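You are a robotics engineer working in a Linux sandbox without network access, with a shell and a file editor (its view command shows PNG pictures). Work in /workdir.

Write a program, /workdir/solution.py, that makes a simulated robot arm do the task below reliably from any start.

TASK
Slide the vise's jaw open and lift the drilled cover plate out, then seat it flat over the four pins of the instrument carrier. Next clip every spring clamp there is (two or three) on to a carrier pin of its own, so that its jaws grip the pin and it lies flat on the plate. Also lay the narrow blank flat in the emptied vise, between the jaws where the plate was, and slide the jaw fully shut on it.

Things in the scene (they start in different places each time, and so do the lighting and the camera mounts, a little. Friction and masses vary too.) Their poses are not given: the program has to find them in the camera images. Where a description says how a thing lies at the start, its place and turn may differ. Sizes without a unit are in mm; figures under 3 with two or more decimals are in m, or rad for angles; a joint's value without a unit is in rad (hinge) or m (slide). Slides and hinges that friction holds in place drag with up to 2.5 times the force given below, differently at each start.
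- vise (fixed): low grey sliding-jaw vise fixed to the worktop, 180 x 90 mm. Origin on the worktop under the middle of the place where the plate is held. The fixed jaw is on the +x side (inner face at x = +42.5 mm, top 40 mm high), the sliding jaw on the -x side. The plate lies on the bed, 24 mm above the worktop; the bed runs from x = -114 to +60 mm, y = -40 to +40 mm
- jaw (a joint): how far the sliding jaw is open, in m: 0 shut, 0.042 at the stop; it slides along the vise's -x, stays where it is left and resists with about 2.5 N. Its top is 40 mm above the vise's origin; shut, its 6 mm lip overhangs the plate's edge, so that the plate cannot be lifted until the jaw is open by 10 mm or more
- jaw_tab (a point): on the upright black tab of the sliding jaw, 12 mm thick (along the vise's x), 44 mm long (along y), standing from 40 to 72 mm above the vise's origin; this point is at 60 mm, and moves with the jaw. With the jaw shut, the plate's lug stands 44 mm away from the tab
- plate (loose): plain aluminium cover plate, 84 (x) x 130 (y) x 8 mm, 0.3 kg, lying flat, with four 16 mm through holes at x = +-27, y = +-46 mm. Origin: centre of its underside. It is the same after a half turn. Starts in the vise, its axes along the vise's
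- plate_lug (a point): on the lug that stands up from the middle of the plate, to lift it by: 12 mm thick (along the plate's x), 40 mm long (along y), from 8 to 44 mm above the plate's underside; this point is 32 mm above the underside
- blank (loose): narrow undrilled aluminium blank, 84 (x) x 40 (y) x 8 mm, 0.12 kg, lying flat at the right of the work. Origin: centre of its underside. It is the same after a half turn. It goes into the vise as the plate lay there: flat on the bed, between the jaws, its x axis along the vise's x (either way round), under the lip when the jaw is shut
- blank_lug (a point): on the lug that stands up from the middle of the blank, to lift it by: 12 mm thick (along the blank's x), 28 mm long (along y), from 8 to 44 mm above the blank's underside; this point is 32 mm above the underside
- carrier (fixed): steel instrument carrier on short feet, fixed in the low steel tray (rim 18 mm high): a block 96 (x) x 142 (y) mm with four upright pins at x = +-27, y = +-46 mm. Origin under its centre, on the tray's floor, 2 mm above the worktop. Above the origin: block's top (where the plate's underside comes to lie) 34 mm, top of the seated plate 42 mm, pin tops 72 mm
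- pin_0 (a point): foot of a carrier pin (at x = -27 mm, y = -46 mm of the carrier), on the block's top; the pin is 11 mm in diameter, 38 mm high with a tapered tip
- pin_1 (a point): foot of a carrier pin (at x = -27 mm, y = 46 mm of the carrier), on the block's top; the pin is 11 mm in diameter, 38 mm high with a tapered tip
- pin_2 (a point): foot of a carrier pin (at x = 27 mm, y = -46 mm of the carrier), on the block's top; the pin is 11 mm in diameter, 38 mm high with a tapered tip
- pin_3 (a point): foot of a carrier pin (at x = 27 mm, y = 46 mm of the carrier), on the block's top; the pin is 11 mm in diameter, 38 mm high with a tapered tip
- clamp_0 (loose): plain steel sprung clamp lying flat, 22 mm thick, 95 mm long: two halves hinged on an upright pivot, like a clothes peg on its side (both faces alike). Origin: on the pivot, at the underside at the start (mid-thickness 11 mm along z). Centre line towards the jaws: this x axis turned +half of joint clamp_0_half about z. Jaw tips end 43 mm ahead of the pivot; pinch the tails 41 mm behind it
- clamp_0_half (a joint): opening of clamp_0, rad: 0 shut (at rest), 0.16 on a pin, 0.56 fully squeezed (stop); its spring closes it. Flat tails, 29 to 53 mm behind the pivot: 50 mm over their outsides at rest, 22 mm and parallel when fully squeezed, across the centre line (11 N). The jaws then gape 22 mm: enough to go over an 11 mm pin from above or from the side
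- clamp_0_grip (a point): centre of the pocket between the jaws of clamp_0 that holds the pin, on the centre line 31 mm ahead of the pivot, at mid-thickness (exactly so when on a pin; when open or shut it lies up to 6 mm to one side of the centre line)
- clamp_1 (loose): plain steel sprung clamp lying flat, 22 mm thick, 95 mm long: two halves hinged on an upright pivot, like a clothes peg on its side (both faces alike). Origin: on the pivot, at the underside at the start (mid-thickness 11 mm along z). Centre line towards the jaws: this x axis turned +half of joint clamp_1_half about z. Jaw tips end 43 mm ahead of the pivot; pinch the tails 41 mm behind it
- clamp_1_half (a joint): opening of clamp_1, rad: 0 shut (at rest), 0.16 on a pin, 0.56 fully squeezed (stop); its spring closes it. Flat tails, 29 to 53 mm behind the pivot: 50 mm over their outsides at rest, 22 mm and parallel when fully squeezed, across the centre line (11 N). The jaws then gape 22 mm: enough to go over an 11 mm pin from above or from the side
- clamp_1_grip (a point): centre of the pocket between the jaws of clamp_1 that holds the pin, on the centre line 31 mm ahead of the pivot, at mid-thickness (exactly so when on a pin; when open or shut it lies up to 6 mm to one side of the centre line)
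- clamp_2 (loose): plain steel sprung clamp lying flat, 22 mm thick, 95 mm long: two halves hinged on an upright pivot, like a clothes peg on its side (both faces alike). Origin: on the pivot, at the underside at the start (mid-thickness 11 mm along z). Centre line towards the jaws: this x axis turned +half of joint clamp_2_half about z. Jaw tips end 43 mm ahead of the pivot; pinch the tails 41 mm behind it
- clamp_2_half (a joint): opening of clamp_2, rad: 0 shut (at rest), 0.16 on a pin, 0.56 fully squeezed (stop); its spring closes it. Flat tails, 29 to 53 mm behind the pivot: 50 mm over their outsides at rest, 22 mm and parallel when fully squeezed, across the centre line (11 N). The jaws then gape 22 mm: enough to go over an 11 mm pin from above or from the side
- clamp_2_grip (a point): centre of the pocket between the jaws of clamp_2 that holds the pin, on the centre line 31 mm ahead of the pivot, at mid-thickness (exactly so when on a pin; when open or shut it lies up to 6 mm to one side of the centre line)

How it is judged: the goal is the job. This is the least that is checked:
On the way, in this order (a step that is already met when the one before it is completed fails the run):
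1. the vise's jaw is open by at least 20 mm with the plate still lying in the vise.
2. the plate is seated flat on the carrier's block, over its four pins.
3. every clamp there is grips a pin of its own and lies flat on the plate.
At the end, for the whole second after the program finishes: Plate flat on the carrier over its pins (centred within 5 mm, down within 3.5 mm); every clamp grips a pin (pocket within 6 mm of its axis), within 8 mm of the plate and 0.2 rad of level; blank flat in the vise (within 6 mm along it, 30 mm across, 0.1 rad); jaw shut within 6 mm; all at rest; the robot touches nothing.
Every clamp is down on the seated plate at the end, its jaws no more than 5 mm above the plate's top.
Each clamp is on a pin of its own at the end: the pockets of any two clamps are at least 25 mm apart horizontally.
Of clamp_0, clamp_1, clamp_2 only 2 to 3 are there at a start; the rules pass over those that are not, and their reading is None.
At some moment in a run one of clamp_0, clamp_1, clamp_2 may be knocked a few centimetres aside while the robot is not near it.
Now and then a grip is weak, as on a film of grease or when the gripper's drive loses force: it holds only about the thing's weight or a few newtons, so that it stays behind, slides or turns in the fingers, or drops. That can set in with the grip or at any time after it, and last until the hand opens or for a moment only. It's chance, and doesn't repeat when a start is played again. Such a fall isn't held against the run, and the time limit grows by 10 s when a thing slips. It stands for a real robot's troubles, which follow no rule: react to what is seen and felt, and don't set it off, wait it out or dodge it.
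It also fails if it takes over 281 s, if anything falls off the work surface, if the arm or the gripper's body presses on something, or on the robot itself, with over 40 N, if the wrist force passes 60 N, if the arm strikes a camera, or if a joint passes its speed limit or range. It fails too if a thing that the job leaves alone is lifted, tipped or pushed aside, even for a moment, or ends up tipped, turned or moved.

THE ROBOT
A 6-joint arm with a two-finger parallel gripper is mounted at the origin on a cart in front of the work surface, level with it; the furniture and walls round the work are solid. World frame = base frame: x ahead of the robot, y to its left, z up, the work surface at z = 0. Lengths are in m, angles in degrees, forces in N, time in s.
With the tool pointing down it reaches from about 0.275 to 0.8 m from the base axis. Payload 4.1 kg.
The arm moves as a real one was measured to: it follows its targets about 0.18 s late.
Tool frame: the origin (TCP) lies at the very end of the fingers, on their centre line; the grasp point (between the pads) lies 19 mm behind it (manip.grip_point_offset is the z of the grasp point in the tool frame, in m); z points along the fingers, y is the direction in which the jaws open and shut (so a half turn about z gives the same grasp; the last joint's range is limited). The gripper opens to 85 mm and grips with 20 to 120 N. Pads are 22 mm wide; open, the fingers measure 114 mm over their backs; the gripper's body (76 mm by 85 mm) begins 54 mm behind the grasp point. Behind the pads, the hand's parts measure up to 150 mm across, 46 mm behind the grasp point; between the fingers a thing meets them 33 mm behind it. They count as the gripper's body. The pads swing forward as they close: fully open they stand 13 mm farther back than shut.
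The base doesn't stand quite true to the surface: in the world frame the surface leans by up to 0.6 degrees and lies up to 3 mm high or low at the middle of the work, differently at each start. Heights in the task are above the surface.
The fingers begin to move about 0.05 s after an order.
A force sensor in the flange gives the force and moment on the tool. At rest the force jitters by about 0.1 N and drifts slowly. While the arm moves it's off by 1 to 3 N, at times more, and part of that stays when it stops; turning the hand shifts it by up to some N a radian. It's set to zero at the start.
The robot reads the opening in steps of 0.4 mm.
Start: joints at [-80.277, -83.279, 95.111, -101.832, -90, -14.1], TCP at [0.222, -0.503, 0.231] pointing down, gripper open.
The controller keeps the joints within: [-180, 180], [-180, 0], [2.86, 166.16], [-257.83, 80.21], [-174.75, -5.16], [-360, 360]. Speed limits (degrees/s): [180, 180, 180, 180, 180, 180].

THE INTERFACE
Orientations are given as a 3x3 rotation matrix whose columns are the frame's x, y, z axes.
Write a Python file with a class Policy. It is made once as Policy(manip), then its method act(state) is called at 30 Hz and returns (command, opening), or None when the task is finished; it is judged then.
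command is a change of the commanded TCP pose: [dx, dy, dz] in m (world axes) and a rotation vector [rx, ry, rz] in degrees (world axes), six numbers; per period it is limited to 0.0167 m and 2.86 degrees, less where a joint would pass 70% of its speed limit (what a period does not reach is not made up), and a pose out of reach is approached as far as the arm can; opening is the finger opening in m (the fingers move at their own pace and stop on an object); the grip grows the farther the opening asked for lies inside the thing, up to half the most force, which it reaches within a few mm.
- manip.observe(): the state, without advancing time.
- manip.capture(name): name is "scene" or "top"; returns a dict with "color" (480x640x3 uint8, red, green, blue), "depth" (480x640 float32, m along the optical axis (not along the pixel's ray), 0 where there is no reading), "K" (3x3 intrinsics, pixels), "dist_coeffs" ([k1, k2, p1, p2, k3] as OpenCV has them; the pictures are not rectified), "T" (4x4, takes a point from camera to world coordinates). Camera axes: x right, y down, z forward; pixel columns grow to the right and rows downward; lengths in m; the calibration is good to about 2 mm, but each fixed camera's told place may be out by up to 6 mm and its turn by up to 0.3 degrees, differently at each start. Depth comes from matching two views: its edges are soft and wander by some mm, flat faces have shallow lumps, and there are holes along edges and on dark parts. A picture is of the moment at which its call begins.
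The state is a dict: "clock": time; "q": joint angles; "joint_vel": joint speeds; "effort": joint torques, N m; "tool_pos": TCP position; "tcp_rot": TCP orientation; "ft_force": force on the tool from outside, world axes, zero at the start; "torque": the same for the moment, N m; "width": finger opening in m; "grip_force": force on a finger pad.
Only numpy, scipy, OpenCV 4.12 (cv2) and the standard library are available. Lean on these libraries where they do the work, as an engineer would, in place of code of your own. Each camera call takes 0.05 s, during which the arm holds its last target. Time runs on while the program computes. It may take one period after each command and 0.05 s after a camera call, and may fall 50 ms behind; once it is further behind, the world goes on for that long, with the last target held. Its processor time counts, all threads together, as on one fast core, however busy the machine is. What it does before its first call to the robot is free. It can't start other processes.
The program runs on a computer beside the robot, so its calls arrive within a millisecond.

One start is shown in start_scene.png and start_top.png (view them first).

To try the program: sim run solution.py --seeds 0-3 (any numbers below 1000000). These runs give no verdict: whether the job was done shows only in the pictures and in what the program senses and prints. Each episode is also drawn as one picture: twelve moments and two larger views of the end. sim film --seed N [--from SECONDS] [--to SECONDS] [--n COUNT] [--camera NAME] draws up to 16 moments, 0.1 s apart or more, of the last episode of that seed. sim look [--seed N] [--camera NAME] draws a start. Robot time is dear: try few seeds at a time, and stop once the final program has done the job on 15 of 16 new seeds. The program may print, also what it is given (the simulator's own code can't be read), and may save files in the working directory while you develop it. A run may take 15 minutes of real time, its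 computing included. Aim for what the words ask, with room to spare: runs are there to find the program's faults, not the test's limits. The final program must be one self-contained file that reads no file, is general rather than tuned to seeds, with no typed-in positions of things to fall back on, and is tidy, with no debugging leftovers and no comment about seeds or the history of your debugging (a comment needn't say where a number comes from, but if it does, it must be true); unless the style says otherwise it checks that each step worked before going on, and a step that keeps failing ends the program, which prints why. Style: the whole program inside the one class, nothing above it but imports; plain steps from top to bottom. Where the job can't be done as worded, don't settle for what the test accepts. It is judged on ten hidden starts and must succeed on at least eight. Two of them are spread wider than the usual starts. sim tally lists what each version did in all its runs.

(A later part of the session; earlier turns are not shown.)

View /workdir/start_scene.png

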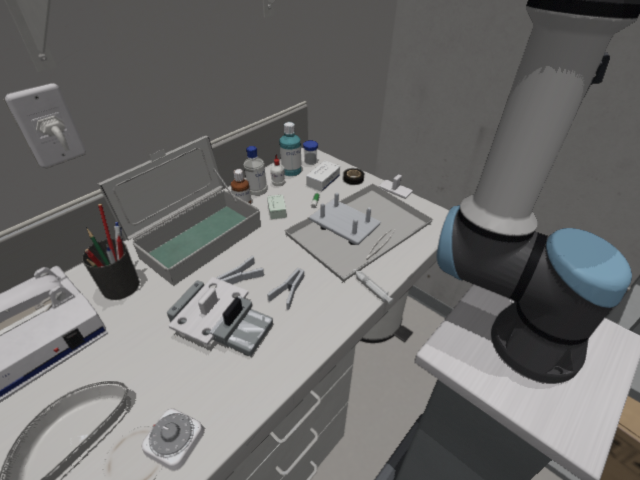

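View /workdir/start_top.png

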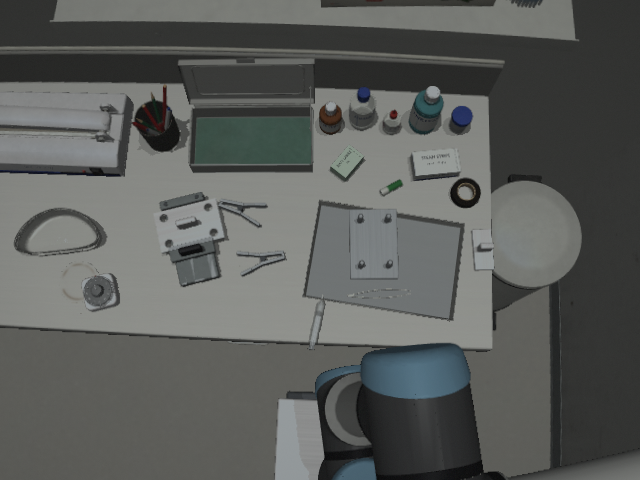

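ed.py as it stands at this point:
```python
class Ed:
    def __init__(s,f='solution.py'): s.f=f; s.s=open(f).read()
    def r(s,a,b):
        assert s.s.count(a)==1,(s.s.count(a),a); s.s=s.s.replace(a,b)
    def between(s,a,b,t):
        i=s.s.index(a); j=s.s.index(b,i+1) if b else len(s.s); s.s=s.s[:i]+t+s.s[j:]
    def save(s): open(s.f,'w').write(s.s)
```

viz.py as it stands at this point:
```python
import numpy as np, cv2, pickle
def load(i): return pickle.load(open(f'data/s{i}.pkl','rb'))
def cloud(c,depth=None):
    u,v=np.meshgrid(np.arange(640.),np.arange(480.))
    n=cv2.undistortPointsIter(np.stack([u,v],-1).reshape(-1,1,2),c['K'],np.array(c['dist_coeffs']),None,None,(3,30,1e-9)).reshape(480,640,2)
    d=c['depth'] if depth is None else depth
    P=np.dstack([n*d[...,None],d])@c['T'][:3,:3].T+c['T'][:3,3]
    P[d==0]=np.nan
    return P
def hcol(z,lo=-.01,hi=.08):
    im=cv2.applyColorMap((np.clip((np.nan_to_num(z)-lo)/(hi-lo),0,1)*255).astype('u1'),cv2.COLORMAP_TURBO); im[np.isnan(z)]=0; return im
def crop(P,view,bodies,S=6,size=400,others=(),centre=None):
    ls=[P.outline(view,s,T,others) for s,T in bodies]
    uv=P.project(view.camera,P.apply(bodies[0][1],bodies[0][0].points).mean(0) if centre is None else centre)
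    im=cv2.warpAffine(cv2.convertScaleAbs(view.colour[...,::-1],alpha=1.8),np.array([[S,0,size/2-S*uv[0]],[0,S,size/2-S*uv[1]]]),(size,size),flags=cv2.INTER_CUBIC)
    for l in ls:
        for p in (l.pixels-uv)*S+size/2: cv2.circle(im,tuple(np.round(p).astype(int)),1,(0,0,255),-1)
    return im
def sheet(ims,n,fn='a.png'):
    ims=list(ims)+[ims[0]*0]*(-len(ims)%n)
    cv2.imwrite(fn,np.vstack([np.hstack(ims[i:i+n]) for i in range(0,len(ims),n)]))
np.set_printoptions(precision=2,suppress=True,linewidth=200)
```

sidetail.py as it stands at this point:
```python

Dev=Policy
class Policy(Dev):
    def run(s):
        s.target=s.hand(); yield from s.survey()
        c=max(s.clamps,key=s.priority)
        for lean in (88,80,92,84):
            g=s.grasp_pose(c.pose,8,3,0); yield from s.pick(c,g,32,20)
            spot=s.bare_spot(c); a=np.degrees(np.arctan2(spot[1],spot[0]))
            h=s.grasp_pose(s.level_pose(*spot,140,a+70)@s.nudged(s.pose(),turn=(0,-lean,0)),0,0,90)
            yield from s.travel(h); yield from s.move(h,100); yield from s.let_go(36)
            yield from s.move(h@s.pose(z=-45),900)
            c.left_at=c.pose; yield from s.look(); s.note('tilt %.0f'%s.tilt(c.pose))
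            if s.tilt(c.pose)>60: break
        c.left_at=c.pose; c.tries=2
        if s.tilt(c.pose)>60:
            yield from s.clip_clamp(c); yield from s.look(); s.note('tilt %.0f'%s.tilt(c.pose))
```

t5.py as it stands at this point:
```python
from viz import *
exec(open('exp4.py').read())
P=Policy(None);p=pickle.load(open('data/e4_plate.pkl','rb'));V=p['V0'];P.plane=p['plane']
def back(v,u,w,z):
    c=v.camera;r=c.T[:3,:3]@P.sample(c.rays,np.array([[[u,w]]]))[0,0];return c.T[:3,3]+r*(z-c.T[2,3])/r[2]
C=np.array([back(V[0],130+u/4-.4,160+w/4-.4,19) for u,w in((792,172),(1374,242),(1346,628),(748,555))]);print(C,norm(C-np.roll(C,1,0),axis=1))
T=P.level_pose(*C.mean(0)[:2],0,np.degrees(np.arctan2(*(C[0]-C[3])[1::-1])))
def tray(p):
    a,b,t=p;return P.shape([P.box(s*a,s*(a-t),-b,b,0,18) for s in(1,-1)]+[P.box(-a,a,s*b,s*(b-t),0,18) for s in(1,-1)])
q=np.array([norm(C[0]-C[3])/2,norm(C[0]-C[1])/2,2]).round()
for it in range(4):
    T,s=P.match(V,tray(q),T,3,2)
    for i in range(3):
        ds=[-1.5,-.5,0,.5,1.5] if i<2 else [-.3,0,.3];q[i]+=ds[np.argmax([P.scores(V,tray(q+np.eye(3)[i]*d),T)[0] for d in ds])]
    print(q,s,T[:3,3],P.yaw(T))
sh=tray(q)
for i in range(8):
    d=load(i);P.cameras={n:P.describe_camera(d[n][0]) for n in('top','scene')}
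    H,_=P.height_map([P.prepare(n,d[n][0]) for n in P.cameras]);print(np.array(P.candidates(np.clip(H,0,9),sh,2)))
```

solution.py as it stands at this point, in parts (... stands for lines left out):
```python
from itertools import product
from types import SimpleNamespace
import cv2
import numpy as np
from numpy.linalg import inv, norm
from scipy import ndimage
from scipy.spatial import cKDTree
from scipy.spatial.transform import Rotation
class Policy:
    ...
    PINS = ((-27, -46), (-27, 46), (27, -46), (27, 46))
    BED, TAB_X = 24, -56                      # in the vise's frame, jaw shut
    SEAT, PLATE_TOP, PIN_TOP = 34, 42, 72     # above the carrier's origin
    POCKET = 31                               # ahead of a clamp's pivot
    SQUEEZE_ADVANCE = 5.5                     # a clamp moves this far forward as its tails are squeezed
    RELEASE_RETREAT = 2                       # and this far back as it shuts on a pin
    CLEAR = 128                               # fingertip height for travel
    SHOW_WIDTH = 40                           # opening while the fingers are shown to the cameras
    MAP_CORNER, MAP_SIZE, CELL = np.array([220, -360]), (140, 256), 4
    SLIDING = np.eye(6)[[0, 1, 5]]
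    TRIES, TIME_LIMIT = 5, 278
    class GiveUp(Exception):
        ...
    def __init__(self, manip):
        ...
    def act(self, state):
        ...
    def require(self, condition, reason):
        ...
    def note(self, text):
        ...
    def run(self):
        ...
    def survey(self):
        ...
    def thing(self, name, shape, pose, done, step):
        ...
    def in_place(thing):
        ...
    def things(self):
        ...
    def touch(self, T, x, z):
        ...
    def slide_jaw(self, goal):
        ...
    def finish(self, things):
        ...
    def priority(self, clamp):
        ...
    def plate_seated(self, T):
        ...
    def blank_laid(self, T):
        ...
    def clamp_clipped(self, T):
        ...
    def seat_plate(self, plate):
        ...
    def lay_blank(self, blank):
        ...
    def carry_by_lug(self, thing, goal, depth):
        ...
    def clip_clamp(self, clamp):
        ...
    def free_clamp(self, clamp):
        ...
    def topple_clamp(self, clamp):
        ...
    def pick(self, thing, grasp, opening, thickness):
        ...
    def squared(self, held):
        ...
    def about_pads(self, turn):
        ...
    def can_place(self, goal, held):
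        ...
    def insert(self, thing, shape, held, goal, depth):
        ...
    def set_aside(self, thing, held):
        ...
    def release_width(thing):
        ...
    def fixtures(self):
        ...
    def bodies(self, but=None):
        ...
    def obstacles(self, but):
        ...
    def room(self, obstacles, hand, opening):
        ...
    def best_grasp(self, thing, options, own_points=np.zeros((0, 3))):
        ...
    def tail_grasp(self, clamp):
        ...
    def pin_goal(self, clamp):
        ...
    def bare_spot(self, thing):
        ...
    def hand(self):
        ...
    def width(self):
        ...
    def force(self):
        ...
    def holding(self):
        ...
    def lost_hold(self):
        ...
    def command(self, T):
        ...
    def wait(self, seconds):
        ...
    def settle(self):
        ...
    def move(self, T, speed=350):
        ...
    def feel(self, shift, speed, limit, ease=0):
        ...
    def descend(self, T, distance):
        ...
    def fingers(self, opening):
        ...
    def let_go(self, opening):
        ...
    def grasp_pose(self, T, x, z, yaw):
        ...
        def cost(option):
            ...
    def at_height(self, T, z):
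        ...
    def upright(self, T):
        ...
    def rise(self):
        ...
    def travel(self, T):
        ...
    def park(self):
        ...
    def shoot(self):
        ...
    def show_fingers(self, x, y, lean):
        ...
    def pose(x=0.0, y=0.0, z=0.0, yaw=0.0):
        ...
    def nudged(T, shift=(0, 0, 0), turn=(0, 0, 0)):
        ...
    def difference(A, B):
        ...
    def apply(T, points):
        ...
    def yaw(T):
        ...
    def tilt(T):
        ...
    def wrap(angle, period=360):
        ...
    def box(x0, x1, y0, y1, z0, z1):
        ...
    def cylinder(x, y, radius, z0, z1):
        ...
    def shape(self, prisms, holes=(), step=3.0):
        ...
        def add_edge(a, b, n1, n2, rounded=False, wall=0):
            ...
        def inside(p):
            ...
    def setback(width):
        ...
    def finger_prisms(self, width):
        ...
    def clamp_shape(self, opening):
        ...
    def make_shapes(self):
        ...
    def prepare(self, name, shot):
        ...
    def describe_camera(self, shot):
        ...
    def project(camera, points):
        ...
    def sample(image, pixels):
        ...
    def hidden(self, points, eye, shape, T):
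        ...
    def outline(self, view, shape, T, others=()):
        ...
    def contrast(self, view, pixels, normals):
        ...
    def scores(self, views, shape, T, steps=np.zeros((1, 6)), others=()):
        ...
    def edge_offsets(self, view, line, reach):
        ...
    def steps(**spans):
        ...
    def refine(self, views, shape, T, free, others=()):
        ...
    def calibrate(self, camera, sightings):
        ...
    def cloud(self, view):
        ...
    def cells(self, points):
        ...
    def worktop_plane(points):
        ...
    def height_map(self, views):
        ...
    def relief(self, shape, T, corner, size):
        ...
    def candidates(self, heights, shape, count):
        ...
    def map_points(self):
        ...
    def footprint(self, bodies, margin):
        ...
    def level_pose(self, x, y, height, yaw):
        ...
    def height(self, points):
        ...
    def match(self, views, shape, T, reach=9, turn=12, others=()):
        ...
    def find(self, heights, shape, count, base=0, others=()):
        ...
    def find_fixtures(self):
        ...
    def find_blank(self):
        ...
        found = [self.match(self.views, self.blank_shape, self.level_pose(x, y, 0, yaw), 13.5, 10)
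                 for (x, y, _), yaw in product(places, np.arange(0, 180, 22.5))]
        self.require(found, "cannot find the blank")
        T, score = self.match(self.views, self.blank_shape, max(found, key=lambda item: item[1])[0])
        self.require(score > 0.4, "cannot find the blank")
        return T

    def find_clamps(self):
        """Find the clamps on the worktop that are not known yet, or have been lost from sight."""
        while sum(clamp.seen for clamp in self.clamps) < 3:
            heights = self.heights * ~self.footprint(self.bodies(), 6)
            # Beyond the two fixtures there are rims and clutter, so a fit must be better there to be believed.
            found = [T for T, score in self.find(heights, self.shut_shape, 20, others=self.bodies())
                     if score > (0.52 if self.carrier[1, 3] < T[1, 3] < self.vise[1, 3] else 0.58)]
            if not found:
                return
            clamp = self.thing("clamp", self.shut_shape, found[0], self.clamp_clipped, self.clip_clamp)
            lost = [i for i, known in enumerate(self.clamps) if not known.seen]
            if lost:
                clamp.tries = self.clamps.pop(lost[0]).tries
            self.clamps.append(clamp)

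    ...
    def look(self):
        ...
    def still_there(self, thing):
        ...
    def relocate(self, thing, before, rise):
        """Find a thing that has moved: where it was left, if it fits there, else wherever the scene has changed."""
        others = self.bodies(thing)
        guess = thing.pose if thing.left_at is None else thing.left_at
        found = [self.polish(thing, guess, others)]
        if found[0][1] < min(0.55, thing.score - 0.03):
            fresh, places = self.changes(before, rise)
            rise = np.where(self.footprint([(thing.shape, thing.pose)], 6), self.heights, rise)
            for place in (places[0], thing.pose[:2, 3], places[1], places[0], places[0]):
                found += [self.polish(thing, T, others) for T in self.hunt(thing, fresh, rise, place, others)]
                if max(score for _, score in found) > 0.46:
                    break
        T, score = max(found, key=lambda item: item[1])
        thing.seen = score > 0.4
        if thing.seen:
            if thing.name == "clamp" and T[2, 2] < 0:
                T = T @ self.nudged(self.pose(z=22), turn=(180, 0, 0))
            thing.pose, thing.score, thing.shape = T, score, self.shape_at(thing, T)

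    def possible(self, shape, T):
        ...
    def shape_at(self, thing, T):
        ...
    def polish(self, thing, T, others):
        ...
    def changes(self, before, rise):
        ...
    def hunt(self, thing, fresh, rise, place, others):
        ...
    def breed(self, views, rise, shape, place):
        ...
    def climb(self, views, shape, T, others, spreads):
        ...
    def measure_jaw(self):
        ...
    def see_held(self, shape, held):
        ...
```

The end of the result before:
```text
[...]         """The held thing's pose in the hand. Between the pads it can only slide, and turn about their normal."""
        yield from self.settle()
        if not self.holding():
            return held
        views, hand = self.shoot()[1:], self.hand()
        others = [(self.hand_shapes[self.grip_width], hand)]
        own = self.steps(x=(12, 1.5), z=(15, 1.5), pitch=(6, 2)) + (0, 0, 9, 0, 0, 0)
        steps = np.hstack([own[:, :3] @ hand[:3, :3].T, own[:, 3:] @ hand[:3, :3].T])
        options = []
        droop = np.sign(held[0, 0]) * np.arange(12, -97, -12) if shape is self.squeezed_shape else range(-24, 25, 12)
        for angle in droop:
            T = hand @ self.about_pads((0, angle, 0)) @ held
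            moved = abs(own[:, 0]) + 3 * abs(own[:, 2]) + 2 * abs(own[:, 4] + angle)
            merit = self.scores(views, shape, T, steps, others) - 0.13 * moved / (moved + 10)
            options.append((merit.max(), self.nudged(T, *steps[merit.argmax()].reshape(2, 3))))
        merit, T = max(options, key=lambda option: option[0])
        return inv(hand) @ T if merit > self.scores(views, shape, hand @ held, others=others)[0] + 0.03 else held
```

```bash
cd /workdir; python3 - <<'E'
from ed import Ed
e=Ed()
e.r('''        if found[0][1] < min(0.55, thing.score - 0.03):
''','''        if thing.name == "clamp" and found[0][1] < 0.58:
            found += self.flat_clamps(others)
        if max(score for _, score in found) < min(0.55, thing.score - 0.03):
''')
e.between("    def find_clamps","            lost =",'''    def flat_clamps(self, known):
        """Poses and scores of clamps that lie flat on the worktop, apart from the known bodies, the best first."""
        found = self.find(self.heights * ~self.footprint(known, 6), self.shut_shape, 20, others=known)
        # Beyond the two fixtures there are rims and clutter, so a fit must be better there to be believed.
        return [(T, score) for T, score in found
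                if score > (0.52 if self.carrier[1, 3] < T[1, 3] < self.vise[1, 3] else 0.58)]

    def find_clamps(self):
        """Take note of the clamps that are not known yet, or have been lost from sight."""
        while sum(clamp.seen for clamp in self.clamps) < 3 and (found := self.flat_clamps(self.bodies())):
            clamp = self.thing("clamp", self.shut_shape, found[0][0], self.clamp_clipped, self.clip_clamp)
''')
e.save()
e=Ed('sidetail.py')
e.r("        if s.tilt(c.pose)>60:\n            yield from s.clip_clamp(c)","        for i in range(3):\n            if s.tilt(c.pose)<60: break\n            c.left_at=c.pose; yield from s.clip_clamp(c)")
e.save()
E
cat solution.py devtail.py sidetail.py > side.py; sim run side.py --seeds 3 | grep -v FORCE
cat > ends.py <<'E'
import sys,glob,os
from viz import *
ims=[]
for s in sys.argv[1:]:
    im=cv2.imread(max(glob.glob(f'pics/film_*_{s}.png'),key=os.path.getmtime))[-450:]
    ims+=[cv2.resize(c,None,fx=2.5,fy=2.5,interpolation=cv2.INTER_CUBIC) for c in(im[120:330,110:490],im[140:350,680:1060])]
sheet(ims,2)
E
time sim run solution.py --seeds 100-103; python3 ends.py 100 101 102 103
```

View /workdir/a.png

```text
seed 3: ran (103.03 s, 18.7 s of it while the program computed)
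  peaks (forces smoothed over 0.04 s; joint_speed as a share of its limit): {'wrist_N': 24.39, 'joint_speed': 0.43}
  printed:
    KEY 160028
     19.0 s:   touch -1.1
     25.0 s:   touch -0.1
     25.0 s: survey vise 0.66 car 0.63 plate 0.61 blank 0.59 clamp 0.67 clamp 0.65
     46.8 s:   reloc clamp [ 257.    51.1   24.8   41.3  -98.1 -111. ] sc 0.52 done (np.True_, np.False_) [8]
     46.8 s:   reloc clamp [-3.1  5.  -0.  -0.1 -0.1 -2.8] sc 0.66 done (np.True_, np.False_) [8]
     46.8 s: tilt 84
     51.9 s: the clamp seems to have moved
     54.0 s:   reloc clamp [-1.2  0.5  0.1 -4.   5.5 -2.7] sc 0.50 done (np.True_, np.False_) [9]
     54.0 s: tilt 81
     65.3 s: laying the clamp flat again
     74.0 s:   reloc clamp [ 193.2    0.7  115.3  131.3    8.7 -116.4] sc 0.68 done (np.True_, np.False_) [10]
     74.0 s: tilt 90
     87.0 s:   weak True w 21.6 f 9.4
     89.9 s: laying the clamp flat again
     92.4 s:   weak False w 21.6 f 9.2
     97.4 s:   reloc clamp [ -59.3   11.    90.1 -175.9   -0.5   29.4] sc 0.71 done (np.True_, np.False_) [11]
     97.4 s: tilt 89
seed 3 drawn, picture: /workdir/pics/film_36_3.png
1 run
seed 100: ran (187.59 s, 7.62 s of it while the program computed)
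  peaks (forces smoothed over 0.04 s; joint_speed as a share of its limit): {'wrist_N': 38.02, 'joint_speed': 0.62}
  printed:
    113.1 s: setting the clamp down for a new grip
    128.9 s: the clamp is not in place yet, trying again
    186.1 s: done: plate seated, 3 clamps clipped on, blank shut in the vise
seed 101: ran (161.34 s, 11.94 s of it while the program computed)
  peaks (forces smoothed over 0.04 s; joint_speed as a share of its limit): {'wrist_N': 28.21, 'joint_speed': 0.66}
  printed:
     44.4 s: the plate did not come along
     49.5 s: the plate is not in place yet, trying again
    159.1 s: done: plate seated, 2 clamps clipped on, blank shut in the vise
seed 102: ran (145.82 s, 9.88 s of it while the program computed)
  peaks (forces smoothed over 0.04 s; joint_speed as a share of its limit): {'wrist_N': 27.85, 'joint_speed': 0.69}
  printed:
    143.3 s: done: plate seated, 2 clamps clipped on, blank shut in the vise
seed 103: ran (156.83 s, 5.73 s of it while the program computed)
  peaks (forces smoothed over 0.04 s; joint_speed as a share of its limit): {'wrist_N': 28.27, 'joint_speed': 0.65}
  printed:
    155.3 s: done: plate seated, 3 clamps clipped on, blank shut in the vise
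seed 100 drawn, picture: /workdir/pics/film_40_100.png
seed 101 drawn, picture: /workdir/pics/film_40_101.png
seed 102 drawn, picture: /workdir/pics/film_40_102.png
seed 103 drawn, picture: /workdir/pics/film_40_103.png
4 run

real	8m27.542s
user	0m0.058s
sys	0m0.012s
```

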